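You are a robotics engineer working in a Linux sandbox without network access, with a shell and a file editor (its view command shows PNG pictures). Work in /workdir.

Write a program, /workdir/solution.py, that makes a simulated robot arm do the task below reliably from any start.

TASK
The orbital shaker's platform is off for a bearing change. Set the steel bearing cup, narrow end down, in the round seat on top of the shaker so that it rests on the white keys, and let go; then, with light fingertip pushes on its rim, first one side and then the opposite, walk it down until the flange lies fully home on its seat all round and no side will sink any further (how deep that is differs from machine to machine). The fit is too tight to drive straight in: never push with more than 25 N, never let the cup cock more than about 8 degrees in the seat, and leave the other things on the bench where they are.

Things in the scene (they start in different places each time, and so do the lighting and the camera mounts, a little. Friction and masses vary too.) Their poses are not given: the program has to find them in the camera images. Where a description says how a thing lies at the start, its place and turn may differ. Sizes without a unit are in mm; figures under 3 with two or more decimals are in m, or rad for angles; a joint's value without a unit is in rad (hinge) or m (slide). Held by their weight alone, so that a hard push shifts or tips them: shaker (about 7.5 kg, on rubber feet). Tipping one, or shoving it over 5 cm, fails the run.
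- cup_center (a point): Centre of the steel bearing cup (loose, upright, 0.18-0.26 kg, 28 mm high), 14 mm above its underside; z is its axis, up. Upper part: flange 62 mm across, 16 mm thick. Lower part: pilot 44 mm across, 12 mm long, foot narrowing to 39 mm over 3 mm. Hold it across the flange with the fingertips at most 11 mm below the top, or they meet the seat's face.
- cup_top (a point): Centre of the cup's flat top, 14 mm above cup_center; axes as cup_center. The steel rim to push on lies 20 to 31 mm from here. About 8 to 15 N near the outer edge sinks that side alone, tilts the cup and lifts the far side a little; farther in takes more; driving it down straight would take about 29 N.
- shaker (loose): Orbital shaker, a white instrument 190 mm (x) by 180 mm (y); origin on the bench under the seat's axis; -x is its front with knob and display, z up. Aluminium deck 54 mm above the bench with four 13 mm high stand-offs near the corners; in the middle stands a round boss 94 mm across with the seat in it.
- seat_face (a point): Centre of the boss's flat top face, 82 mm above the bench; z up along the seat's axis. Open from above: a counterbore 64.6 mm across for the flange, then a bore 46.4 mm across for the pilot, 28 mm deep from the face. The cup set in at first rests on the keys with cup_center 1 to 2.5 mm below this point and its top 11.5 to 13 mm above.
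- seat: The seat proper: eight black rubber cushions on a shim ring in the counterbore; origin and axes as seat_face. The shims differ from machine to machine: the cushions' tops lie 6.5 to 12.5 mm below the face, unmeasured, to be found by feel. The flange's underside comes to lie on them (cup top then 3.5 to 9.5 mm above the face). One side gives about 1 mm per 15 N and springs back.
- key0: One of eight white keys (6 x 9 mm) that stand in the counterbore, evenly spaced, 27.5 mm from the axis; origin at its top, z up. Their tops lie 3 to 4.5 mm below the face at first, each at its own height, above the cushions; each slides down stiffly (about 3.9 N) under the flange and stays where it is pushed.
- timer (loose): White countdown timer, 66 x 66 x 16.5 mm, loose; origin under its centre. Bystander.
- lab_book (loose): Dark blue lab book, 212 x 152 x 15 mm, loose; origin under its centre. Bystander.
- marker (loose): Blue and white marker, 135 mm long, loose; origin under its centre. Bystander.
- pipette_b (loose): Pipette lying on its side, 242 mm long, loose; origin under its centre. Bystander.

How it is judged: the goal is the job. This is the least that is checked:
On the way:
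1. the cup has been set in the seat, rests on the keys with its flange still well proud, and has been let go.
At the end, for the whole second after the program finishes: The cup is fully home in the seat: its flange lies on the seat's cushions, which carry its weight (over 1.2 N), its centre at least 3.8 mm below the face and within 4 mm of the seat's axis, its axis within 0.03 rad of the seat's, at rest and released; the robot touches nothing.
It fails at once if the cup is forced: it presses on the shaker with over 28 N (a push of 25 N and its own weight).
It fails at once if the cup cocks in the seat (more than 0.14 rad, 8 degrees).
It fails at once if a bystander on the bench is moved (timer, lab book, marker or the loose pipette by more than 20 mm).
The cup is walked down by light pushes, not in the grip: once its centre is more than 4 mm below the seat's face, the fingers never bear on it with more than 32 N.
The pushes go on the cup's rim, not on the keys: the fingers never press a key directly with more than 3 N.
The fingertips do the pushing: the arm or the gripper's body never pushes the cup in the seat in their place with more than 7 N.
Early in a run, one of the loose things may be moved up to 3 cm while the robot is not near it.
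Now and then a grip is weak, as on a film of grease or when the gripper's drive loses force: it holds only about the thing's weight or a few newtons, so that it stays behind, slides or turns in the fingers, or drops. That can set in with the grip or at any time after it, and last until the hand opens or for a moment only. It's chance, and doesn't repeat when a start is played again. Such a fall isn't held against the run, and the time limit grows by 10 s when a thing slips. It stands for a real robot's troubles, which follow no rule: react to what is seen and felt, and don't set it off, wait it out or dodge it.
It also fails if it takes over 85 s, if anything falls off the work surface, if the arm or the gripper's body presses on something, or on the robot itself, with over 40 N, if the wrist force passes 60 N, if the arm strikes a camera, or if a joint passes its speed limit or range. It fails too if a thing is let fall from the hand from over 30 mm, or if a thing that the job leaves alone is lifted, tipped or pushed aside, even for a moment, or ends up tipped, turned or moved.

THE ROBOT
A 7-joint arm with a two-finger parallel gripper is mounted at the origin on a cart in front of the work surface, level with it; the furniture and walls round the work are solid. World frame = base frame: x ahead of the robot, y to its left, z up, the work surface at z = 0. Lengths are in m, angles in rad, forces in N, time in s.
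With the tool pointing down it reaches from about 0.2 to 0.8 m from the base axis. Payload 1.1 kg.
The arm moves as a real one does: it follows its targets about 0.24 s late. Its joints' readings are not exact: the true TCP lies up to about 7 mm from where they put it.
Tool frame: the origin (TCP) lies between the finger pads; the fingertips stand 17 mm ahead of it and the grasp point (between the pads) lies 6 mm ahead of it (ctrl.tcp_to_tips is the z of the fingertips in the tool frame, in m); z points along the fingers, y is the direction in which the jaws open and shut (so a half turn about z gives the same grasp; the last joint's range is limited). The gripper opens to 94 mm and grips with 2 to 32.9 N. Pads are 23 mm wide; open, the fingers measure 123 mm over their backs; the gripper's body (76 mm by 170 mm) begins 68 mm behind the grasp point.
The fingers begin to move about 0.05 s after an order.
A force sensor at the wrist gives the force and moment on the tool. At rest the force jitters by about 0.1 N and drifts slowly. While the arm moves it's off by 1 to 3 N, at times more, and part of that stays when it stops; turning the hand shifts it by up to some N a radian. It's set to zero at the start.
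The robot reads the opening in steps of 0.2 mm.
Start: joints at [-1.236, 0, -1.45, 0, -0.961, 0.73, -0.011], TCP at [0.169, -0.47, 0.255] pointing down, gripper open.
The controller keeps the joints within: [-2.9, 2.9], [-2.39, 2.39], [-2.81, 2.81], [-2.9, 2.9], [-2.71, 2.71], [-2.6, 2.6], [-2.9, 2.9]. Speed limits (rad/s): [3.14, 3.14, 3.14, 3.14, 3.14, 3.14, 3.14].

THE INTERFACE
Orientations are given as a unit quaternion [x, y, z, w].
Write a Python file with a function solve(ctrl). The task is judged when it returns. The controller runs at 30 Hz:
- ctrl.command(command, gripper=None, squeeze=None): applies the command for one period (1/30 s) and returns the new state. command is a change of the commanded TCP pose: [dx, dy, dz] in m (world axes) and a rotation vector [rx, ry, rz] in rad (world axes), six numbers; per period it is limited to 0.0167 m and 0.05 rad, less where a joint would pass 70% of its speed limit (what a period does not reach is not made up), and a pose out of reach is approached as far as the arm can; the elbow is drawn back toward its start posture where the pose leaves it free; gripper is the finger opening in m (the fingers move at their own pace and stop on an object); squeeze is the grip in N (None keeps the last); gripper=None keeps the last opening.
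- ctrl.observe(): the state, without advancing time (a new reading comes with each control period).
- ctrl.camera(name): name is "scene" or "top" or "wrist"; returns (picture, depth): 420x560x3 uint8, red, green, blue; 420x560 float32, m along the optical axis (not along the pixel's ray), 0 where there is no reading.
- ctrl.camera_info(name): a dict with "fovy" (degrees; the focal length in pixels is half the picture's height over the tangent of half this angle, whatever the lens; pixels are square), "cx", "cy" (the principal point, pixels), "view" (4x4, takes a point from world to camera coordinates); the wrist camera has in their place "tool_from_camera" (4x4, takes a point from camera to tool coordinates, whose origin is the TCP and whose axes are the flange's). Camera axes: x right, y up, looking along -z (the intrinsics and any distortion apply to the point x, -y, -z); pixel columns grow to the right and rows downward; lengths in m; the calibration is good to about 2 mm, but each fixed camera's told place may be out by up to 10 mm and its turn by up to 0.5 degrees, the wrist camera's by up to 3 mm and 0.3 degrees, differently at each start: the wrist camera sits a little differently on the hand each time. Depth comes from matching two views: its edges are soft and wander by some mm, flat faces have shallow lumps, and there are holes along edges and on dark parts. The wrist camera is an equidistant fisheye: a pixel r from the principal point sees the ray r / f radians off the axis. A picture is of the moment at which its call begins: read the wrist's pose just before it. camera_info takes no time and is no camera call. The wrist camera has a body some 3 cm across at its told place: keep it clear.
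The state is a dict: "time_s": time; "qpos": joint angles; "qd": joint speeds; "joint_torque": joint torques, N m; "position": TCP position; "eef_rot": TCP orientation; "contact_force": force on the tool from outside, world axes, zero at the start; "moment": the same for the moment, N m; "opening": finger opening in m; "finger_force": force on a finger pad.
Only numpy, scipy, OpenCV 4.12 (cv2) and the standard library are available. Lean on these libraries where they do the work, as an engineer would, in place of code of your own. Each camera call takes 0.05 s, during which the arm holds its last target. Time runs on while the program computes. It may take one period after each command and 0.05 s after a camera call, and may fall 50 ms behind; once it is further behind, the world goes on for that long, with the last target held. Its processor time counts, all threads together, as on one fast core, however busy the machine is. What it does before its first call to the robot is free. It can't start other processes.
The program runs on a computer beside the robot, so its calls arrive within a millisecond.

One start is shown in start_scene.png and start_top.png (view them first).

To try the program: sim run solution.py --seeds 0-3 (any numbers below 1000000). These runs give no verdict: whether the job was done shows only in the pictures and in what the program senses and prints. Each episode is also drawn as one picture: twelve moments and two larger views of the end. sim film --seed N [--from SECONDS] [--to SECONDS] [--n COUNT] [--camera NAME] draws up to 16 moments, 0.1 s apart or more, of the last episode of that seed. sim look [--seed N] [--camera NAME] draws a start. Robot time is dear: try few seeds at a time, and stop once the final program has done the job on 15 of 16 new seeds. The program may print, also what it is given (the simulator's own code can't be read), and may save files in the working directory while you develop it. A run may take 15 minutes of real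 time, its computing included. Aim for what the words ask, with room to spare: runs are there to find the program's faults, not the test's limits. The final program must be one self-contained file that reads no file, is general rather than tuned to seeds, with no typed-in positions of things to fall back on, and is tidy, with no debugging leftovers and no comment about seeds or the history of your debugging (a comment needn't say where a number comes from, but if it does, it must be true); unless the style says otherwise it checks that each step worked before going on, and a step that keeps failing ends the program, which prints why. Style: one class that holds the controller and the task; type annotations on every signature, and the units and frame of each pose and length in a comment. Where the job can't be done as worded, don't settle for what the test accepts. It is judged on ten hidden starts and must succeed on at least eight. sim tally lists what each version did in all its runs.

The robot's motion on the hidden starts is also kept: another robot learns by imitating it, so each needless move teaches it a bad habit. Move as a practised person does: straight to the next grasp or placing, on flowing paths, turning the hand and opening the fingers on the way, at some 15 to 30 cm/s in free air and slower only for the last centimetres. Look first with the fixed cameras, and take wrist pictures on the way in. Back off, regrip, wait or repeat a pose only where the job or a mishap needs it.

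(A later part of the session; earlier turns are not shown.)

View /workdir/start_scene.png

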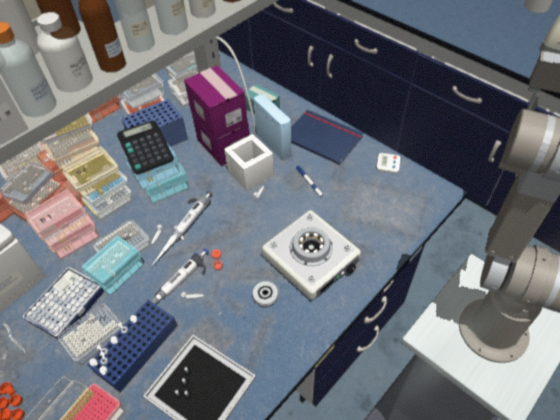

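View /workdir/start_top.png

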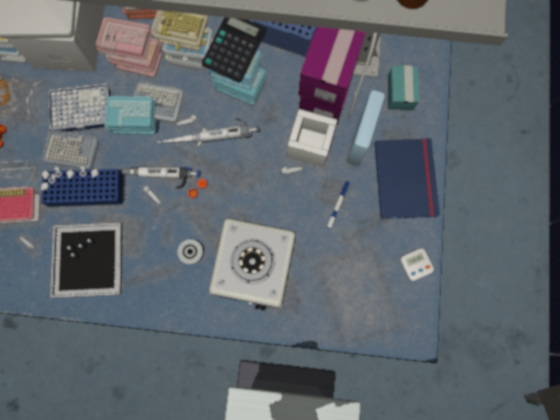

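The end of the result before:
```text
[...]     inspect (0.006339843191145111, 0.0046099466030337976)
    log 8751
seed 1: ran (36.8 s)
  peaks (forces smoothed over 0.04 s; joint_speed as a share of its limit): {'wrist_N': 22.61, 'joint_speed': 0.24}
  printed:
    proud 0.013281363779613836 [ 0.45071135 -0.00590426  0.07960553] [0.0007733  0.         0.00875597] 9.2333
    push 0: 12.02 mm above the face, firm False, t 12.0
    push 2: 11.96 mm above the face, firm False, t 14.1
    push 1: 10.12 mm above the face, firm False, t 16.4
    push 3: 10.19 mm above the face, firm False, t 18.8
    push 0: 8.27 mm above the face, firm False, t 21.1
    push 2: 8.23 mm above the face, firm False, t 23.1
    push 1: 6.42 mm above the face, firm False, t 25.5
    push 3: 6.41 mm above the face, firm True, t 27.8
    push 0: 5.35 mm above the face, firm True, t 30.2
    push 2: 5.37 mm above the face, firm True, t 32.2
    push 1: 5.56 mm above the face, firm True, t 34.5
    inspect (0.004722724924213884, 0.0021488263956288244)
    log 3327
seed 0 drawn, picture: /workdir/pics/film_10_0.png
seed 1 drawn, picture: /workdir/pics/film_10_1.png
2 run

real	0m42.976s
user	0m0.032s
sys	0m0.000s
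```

```bash
cd /workdir; cat > plot.py <<'E'
import pickle,sys,numpy as np,cv2
def panel(t,ys,lo,hi,step,W=2000,H=330,t0=None,t1=None):
    im=np.full((H,W,3),255,'u1')
    X=lambda a:((a-t0)/(t1-t0)*(W-1)).astype(int);Y=lambda a:np.clip((hi-a)/(hi-lo)*(H-1),-5,H+5).astype(int)
    for v in np.arange(lo,hi,step):
        y=int(Y(np.array(v)));cv2.line(im,(0,y),(W,y),(220,220,220));cv2.putText(im,'%g'%round(v,2),(2,y-2),0,.4,(0,0,0))
    for v in np.arange(np.ceil(t0),t1):
        x=int(X(np.array(v)));cv2.line(im,(x,0),(x,H),(220,220,220));cv2.putText(im,'%d'%v,(x,12),0,.4,(0,0,0))
    for y,c in zip(ys,[(0,0,220),(0,160,0),(220,0,0),(0,0,0)]):cv2.polylines(im,[np.c_[X(t),Y(y)].astype('i4')],False,c,1,cv2.LINE_AA)
    im[-1]=0;return im
d=pickle.load(open(f'data/r{sys.argv[1]}.pkl','rb'));L=d['log'];g=lambda k:np.array([s[k] for s in L])
t=g('time_s');seat=d['ev'][-1][6];p=(g('position')-seat)*1e3;c=(g('cmd')-seat)*1e3;F=g('contact_force')
k=dict(t0=float(sys.argv[2]),t1=float(sys.argv[3]))
v=np.linalg.norm(np.gradient(p,t,axis=0),axis=1)
cv2.imwrite('c.png',np.vstack([panel(t,[p[:,2]-17,c[:,2]-17],0,24,2,**k),panel(t,list(F.T)+[g('finger_force')],-10,30,5,**k),panel(t,[p[:,0],p[:,1],c[:,0],c[:,1]],-40,40,10,**k),panel(t,[v,g('opening')*1e3],0,350,50,H=200,**k)]))
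E
python3 plot.py 8751 0 38; cp c.png a.png;python3 plot.py 8751 19 36
```

View /workdir/a.png

View /workdir/c.png

View /workdir/pics/film_10_0.png

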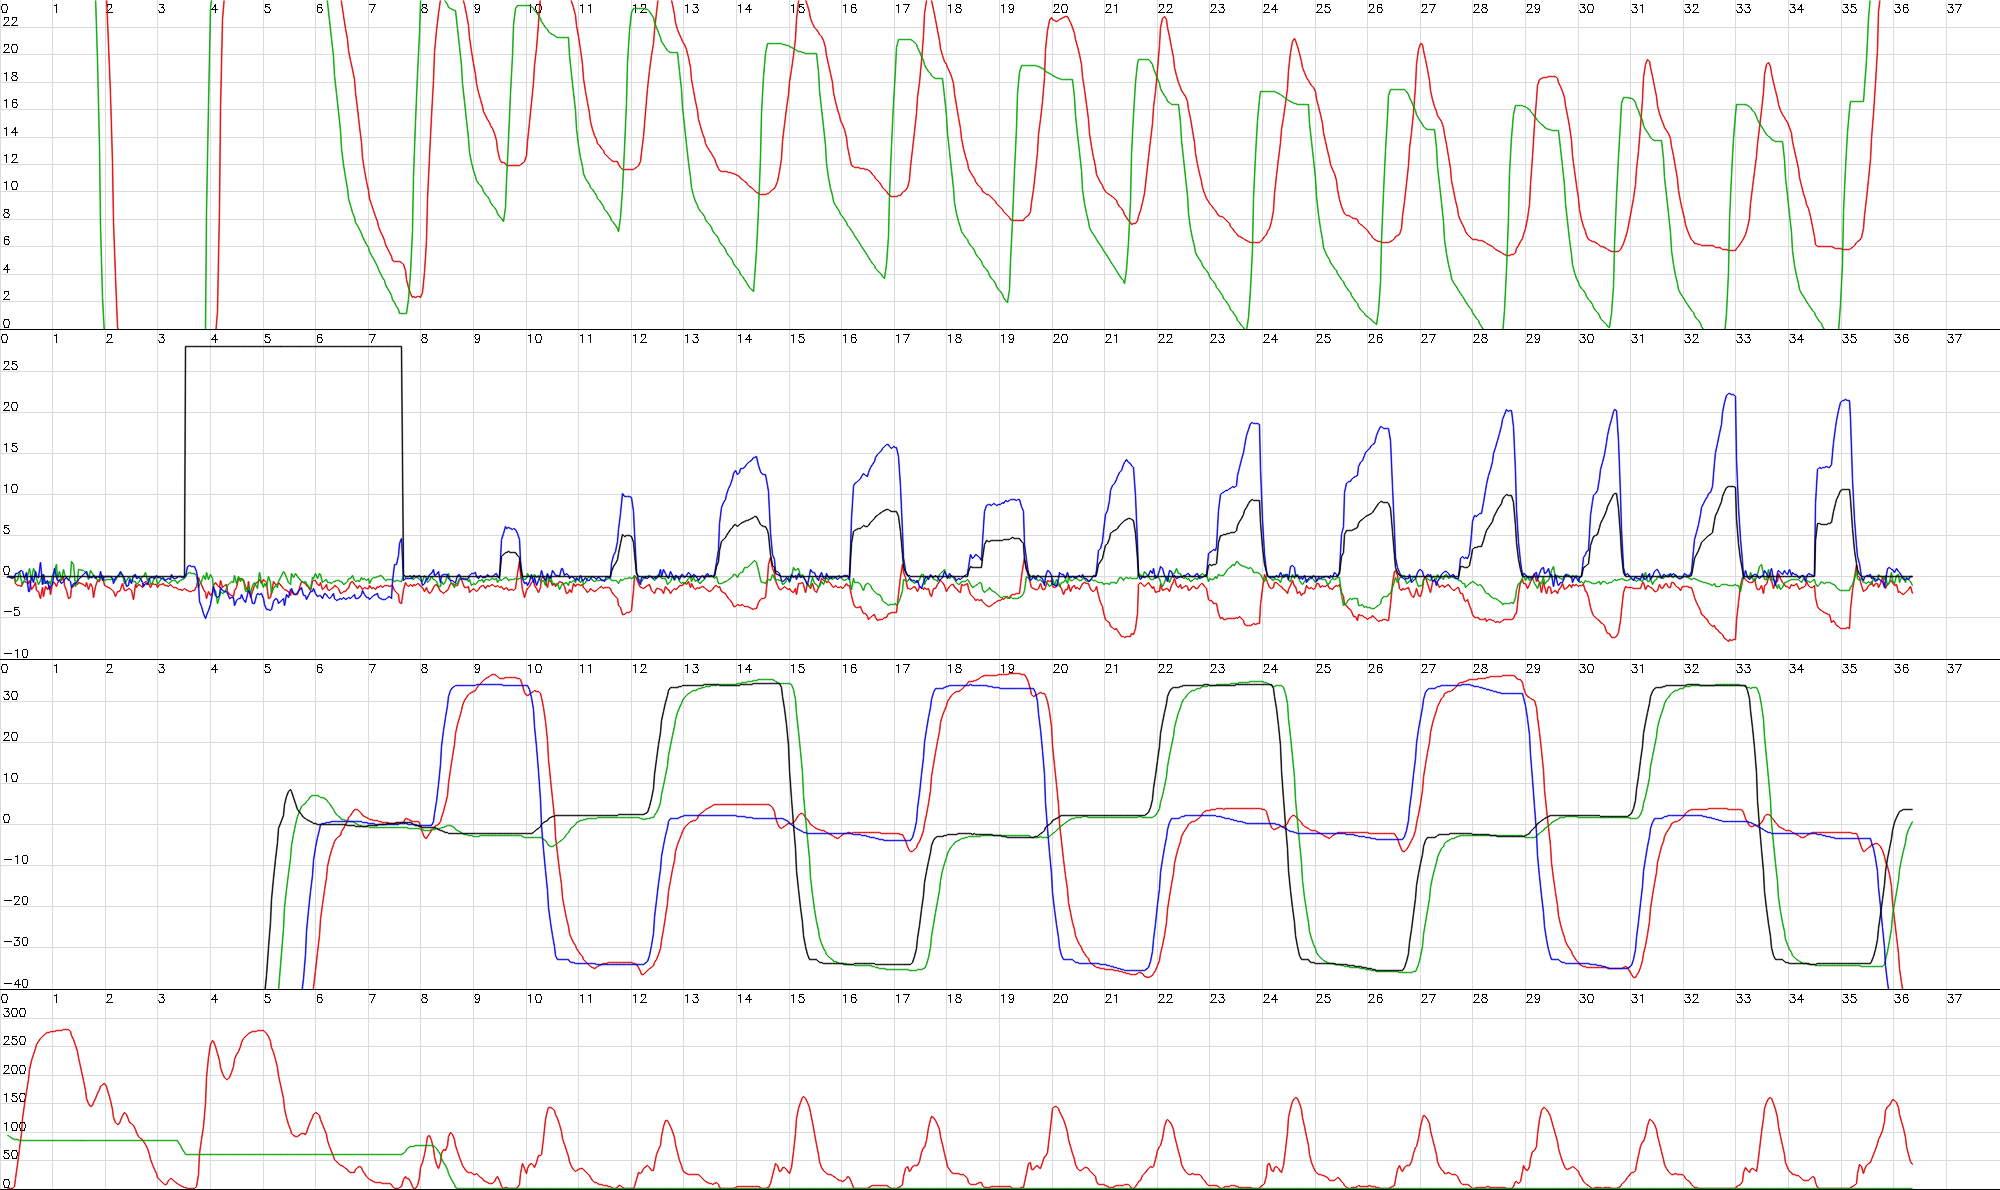

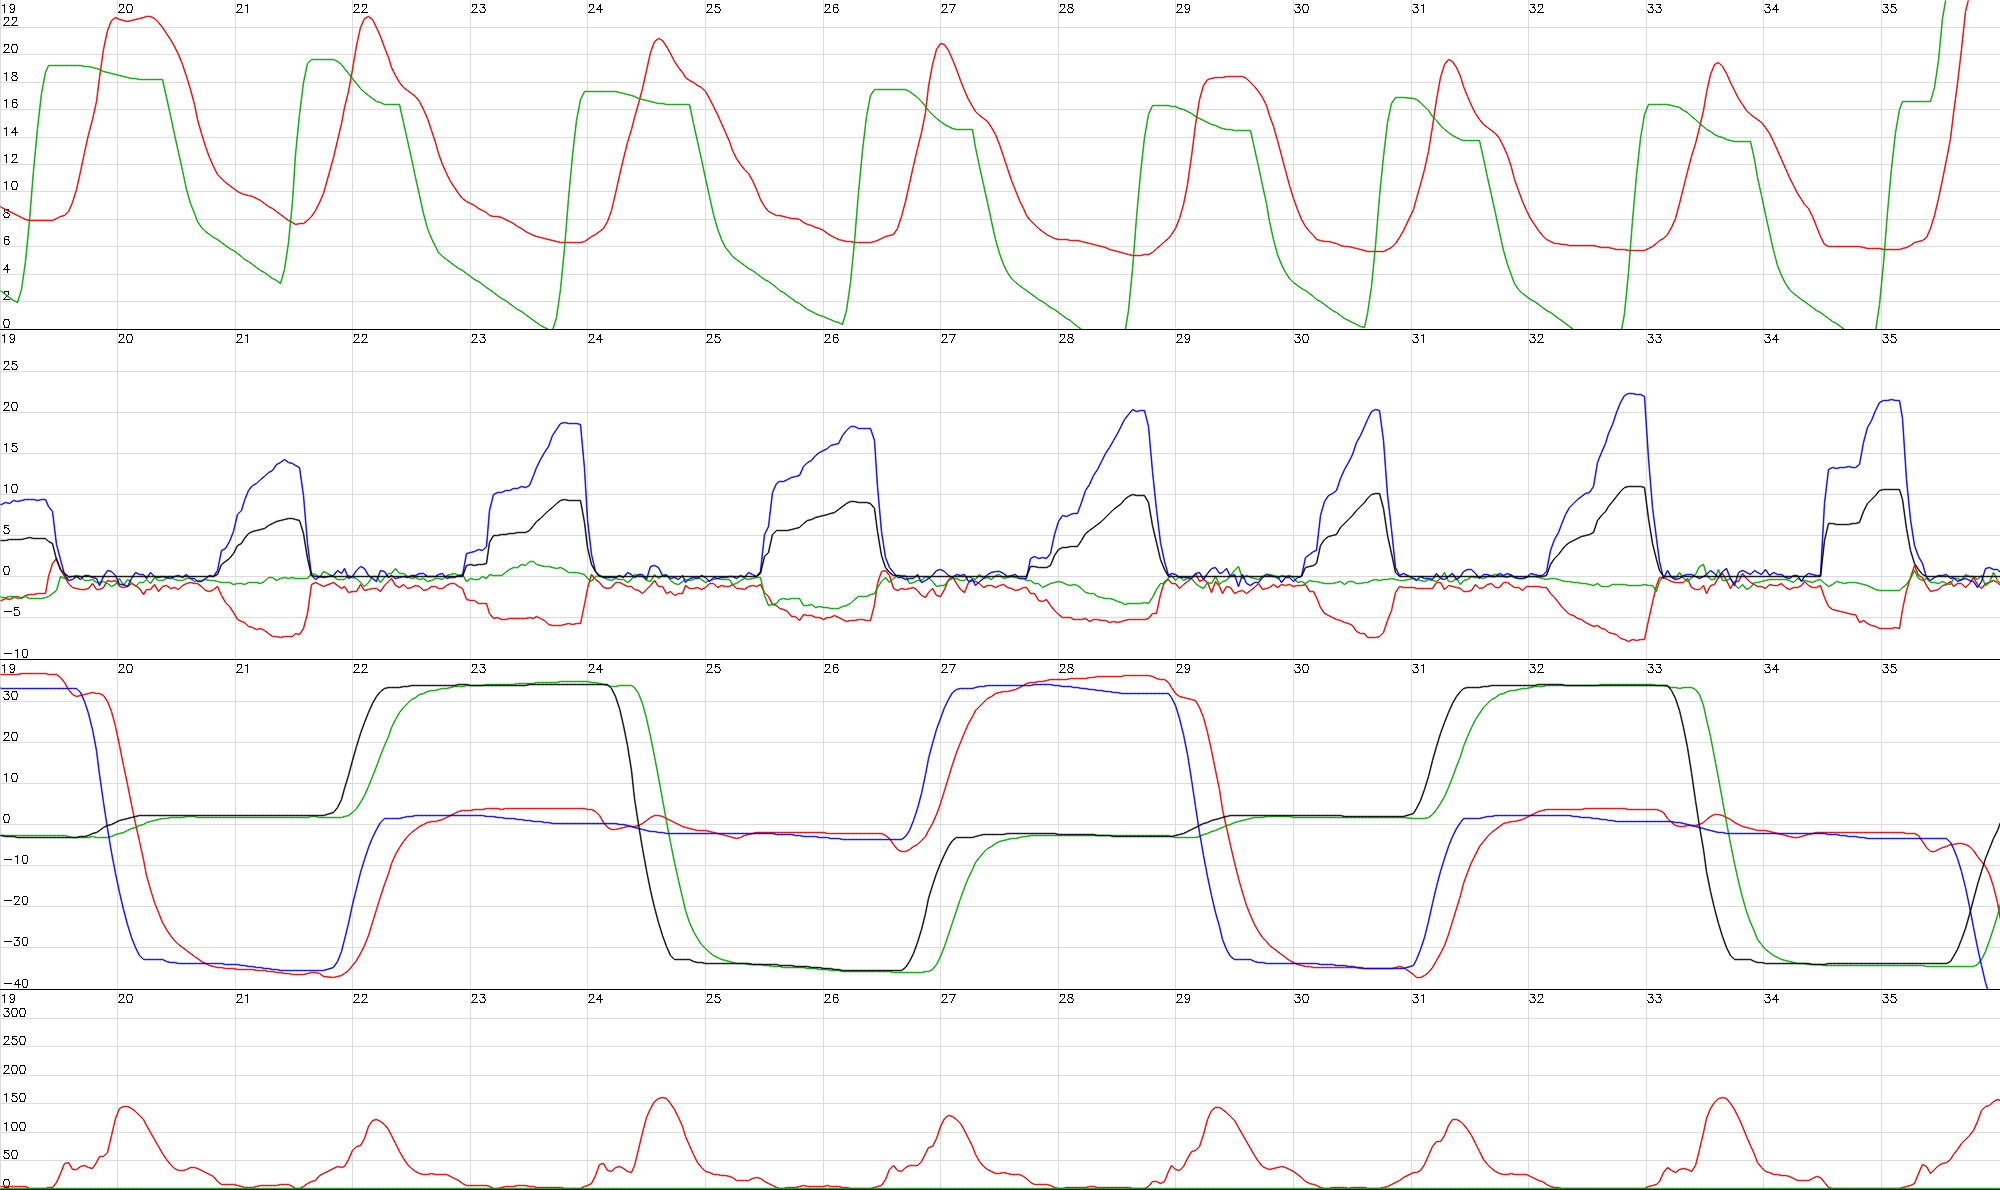

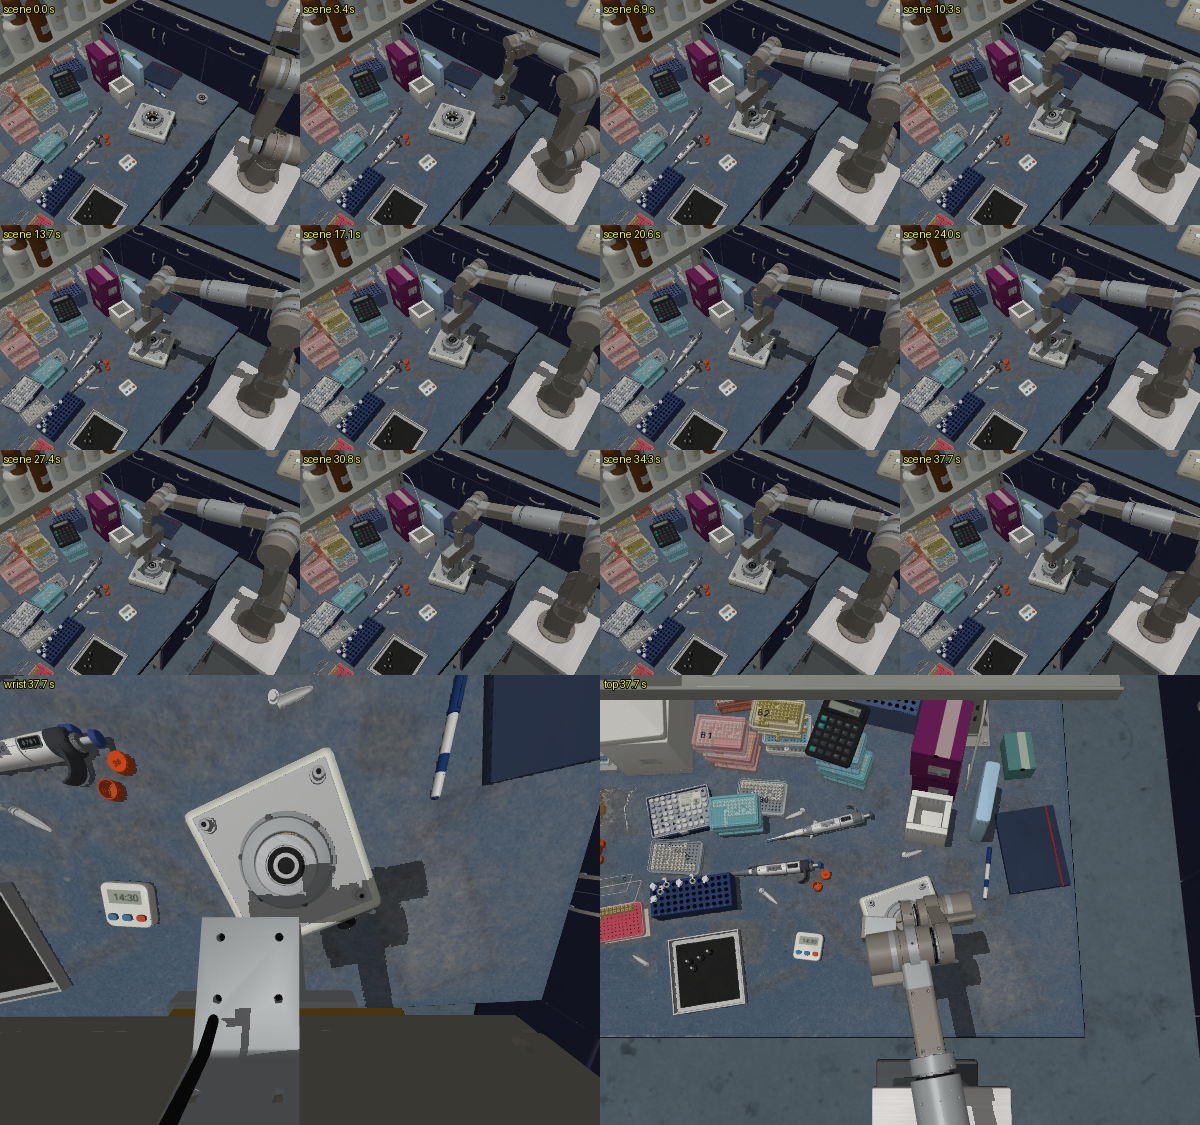

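```bash
cd /workdir; cat > an.py <<'E'
import pickle,sys,numpy as np,cv2,solution as S
from scipy.spatial.transform import Rotation as R
np.set_printoptions(precision=2,suppress=True,linewidth=200)
def view(d,pic):
    tag,n,st,(im,dep),cup,seat=pic;info=d['info'][n]
    if n=='wrist':
        T=np.eye(4);T[:3,:3]=R.from_quat(st['eef_rot']).as_matrix();T[:3,3]=st['position'];T=T@d['mount']
    else:T=np.linalg.inv(info['view'])
    return S.View(np.log(cv2.cvtColor(im,cv2.COLOR_RGB2GRAY).astype('f')+15),dep,T,210/np.tan(np.radians(info['fovy'])/2),np.array([info['cx'],info['cy']]),n=='wrist')
if __name__=='__main__':
 for name in sys.argv[1:]:
  d=pickle.load(open(f'data/r{name}.pkl','rb'));L=d['log'];g=lambda k:np.array([s[k] for s in L])
  t=g('time_s');F=g('contact_force');M=g('moment');P=g('position');ff=g('finger_force');Q=R.from_quat(g('eef_rot'))
  for e in d['ev']:
    if e[0]!='push':continue
    i=np.where((t>e[1])&(t<=e[2]))[0];k=i[ff[i].argmax()];c=i[ff[i]>.3][0];z=np.arange(c-8,c-1);kk=np.arange(k-2,k+2)
    H=R.from_euler('z',-e[8]);f=H.apply(F[kk].mean(0)-F[z].mean(0));m=H.apply(M[kk].mean(0)-M[z].mean(0))*1e3
    L0=-200
    rx=(L0*-f[0]*1 - 0)*0
    print(e[3][0],'t%.1f'%t[k],'F',f,'2ff %.1f'%(2*ff[k]),'M',m,'tcp',H.apply(P[k]-e[6])*1e3,'zmin %.2f'%((P[i,2].min()-.017-e[6][2])*1e3),'tooltilt',H.apply(Q[k].apply([0,0,1]))[:2]*1e3,e[4][1])
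  ims=[]
  for p in d['pics']:
    if p[1]=='wrist':ims.append(p[3][0][...,::-1])
    if p[0]=='' and p[2]['time_s']>5:
        v=view(d,p);r=S.fit_ring(v,p[5]+[0,0,.008],.012,.028);print('cup',r and ((r[0]-p[5][2])*1e3,r[1]*1e3))
  ims=(ims+[ims[0]*0]*8)[:9]
  cv2.imwrite('c.png',np.vstack([np.hstack(ims[i:i+3]) for i in(0,3,6)]))
E
python3 an.py 3327 8751
```

View /workdir/c.png

```text
0 t11.7 F [-0.1  -0.26  9.83] 2ff 10.1 M [-14.06  86.49  -9.72] tcp [37.55  0.05 28.6 ] zmin 11.60 tooltilt [11.02  1.09] False
2 t13.8 F [-5.29 -0.54 13.6 ] 2ff 14.7 M [-171.71  899.35  -19.05] tcp [-36.15  -0.44  28.71] zmin 11.22 tooltilt [-2.64 -0.08] False
1 t16.1 F [-2.2   1.74 12.84] 2ff 13.1 M [158.1  416.43 -24.29] tcp [ 2.36 34.64 26.84] zmin 9.83 tooltilt [9.66 0.44] False
3 t18.4 F [-3.34 -3.87 16.34] 2ff 16.5 M [-517.14  657.11   44.22] tcp [  0.12 -36.61  26.85] zmin 9.84 tooltilt [ 5.14 -1.36] False
0 t20.7 F [-0.38 -0.63  9.82] 2ff 9.8 M [-154.32  187.7     4.07] tcp [37.04 -0.22 24.99] zmin 7.99 tooltilt [11.16  0.74] False
2 t22.8 F [-5.83  0.09 14.54] 2ff 14.6 M [-41.2  982.38   4.3 ] tcp [-36.49  -0.43  24.73] zmin 7.45 tooltilt [-2.53 -0.03] False
1 t25.1 F [-2.27  1.05 14.73] 2ff 15.5 M [  5.19 535.98 -36.46] tcp [ 2.56 35.   23.33] zmin 6.31 tooltilt [8.77 1.43] False
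3 t27.5 F [-4.07 -1.13 19.88] 2ff 20.1 M [ 29.79 799.88  47.52] tcp [  0.25 -35.92  23.27] zmin 6.27 tooltilt [ 5.06 -1.69] True
0 t29.8 F [-3.18 -1.57 18.76] 2ff 18.7 M [-302.76  706.71    0.35] tcp [37.06 -0.4  22.24] zmin 5.23 tooltilt [10.52  0.27] True
2 t32.0 F [-7.48  0.1  21.04] 2ff 21.8 M [ -31.67 1151.12  -16.45] tcp [-35.55  -0.5   22.2 ] zmin 5.20 tooltilt [-0.64 -0.26] True
1 t34.1 F [-4.24  0.13 20.79] 2ff 20.9 M [-226.2   847.14  -49.53] tcp [ 2.79 34.11 22.5 ] zmin 5.49 tooltilt [8.36 0.92] True
cup (np.float64(12.480941218855387), array([ 7.16, -2.04]))
cup (np.float64(8.312061550634963), array([-7.64,  3.27]))
cup (np.float64(4.988751442092126), array([-15.77,   2.61]))
0 t9.7 F [-0.39  0.09  5.76] 2ff 6.0 M [ 16.7  123.27   1.08] tcp [35.78 -0.24 28.89] zmin 11.89 tooltilt [6.02 0.22] False
2 t11.8 F [-2.68 -0.28  8.6 ] 2ff 10.2 M [-87.16 457.8  -19.28] tcp [-33.68  -0.51  28.67] zmin 11.61 tooltilt [ 3.93 -0.09] False
1 t14.4 F [-2.26  1.52 14.21] 2ff 14.8 M [175.94 511.69 -25.03] tcp [ 2.58 35.31 26.98] zmin 9.83 tooltilt [9.56 4.74] False
3 t16.9 F [-3.54 -3.25 15.92] 2ff 16.3 M [-410.8   697.79   39.31] tcp [  0.21 -35.27  27.01] zmin 9.70 tooltilt [ 5.44 -2.18] False
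0 t19.2 F [-0.84 -1.94  9.56] 2ff 9.4 M [-475.71  228.17   11.94] tcp [36.75 -0.1  24.9 ] zmin 7.89 tooltilt [10.27  1.43] False
2 t21.4 F [-6.1  -0.16 14.17] 2ff 14.1 M [-148.03 1006.84   -2.81] tcp [-36.31  -0.67  24.93] zmin 7.66 tooltilt [-1.82 -0.71] False
1 t23.8 F [-4.78  0.5  18.43] 2ff 18.8 M [-45.31 953.79 -57.98] tcp [ 1.47 34.88 23.31] zmin 6.30 tooltilt [7.24 1.73] False
3 t26.3 F [-3.9  -2.78 17.98] 2ff 18.3 M [-314.63  769.89   47.82] tcp [  0.26 -35.84  23.34] zmin 6.33 tooltilt [4.65 0.15] False
0 t28.6 F [-3.71 -3.45 19.66] 2ff 19.9 M [-661.39  894.37   12.22] tcp [36.28 -0.22 22.4 ] zmin 5.40 tooltilt [8.3  1.03] True
2 t30.7 F [-6.21 -0.85 20.11] 2ff 20.2 M [-171.05  986.12   -5.34] tcp [-35.02  -0.63  22.62] zmin 5.62 tooltilt [ 0.12 -0.3 ] True
1 t32.9 F [-6.31 -1.33 21.86] 2ff 22.0 M [-449.34 1263.86  -75.89] tcp [ 1.46 34.19 22.75] zmin 5.74 tooltilt [5.13 1.02] True
3 t35.0 F [-5.03 -1.48 20.96] 2ff 21.2 M [ -75.84 1021.33   60.52] tcp [  0.33 -34.33  22.82] zmin 5.82 tooltilt [4.94 0.29] True
cup (np.float64(11.707681622436809), array([-6.38,  0.31]))
cup (np.float64(9.080565567724685), array([-2.51,  3.09]))
cup (np.float64(6.207081697328448), array([-14.61,   2.7 ]))
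```

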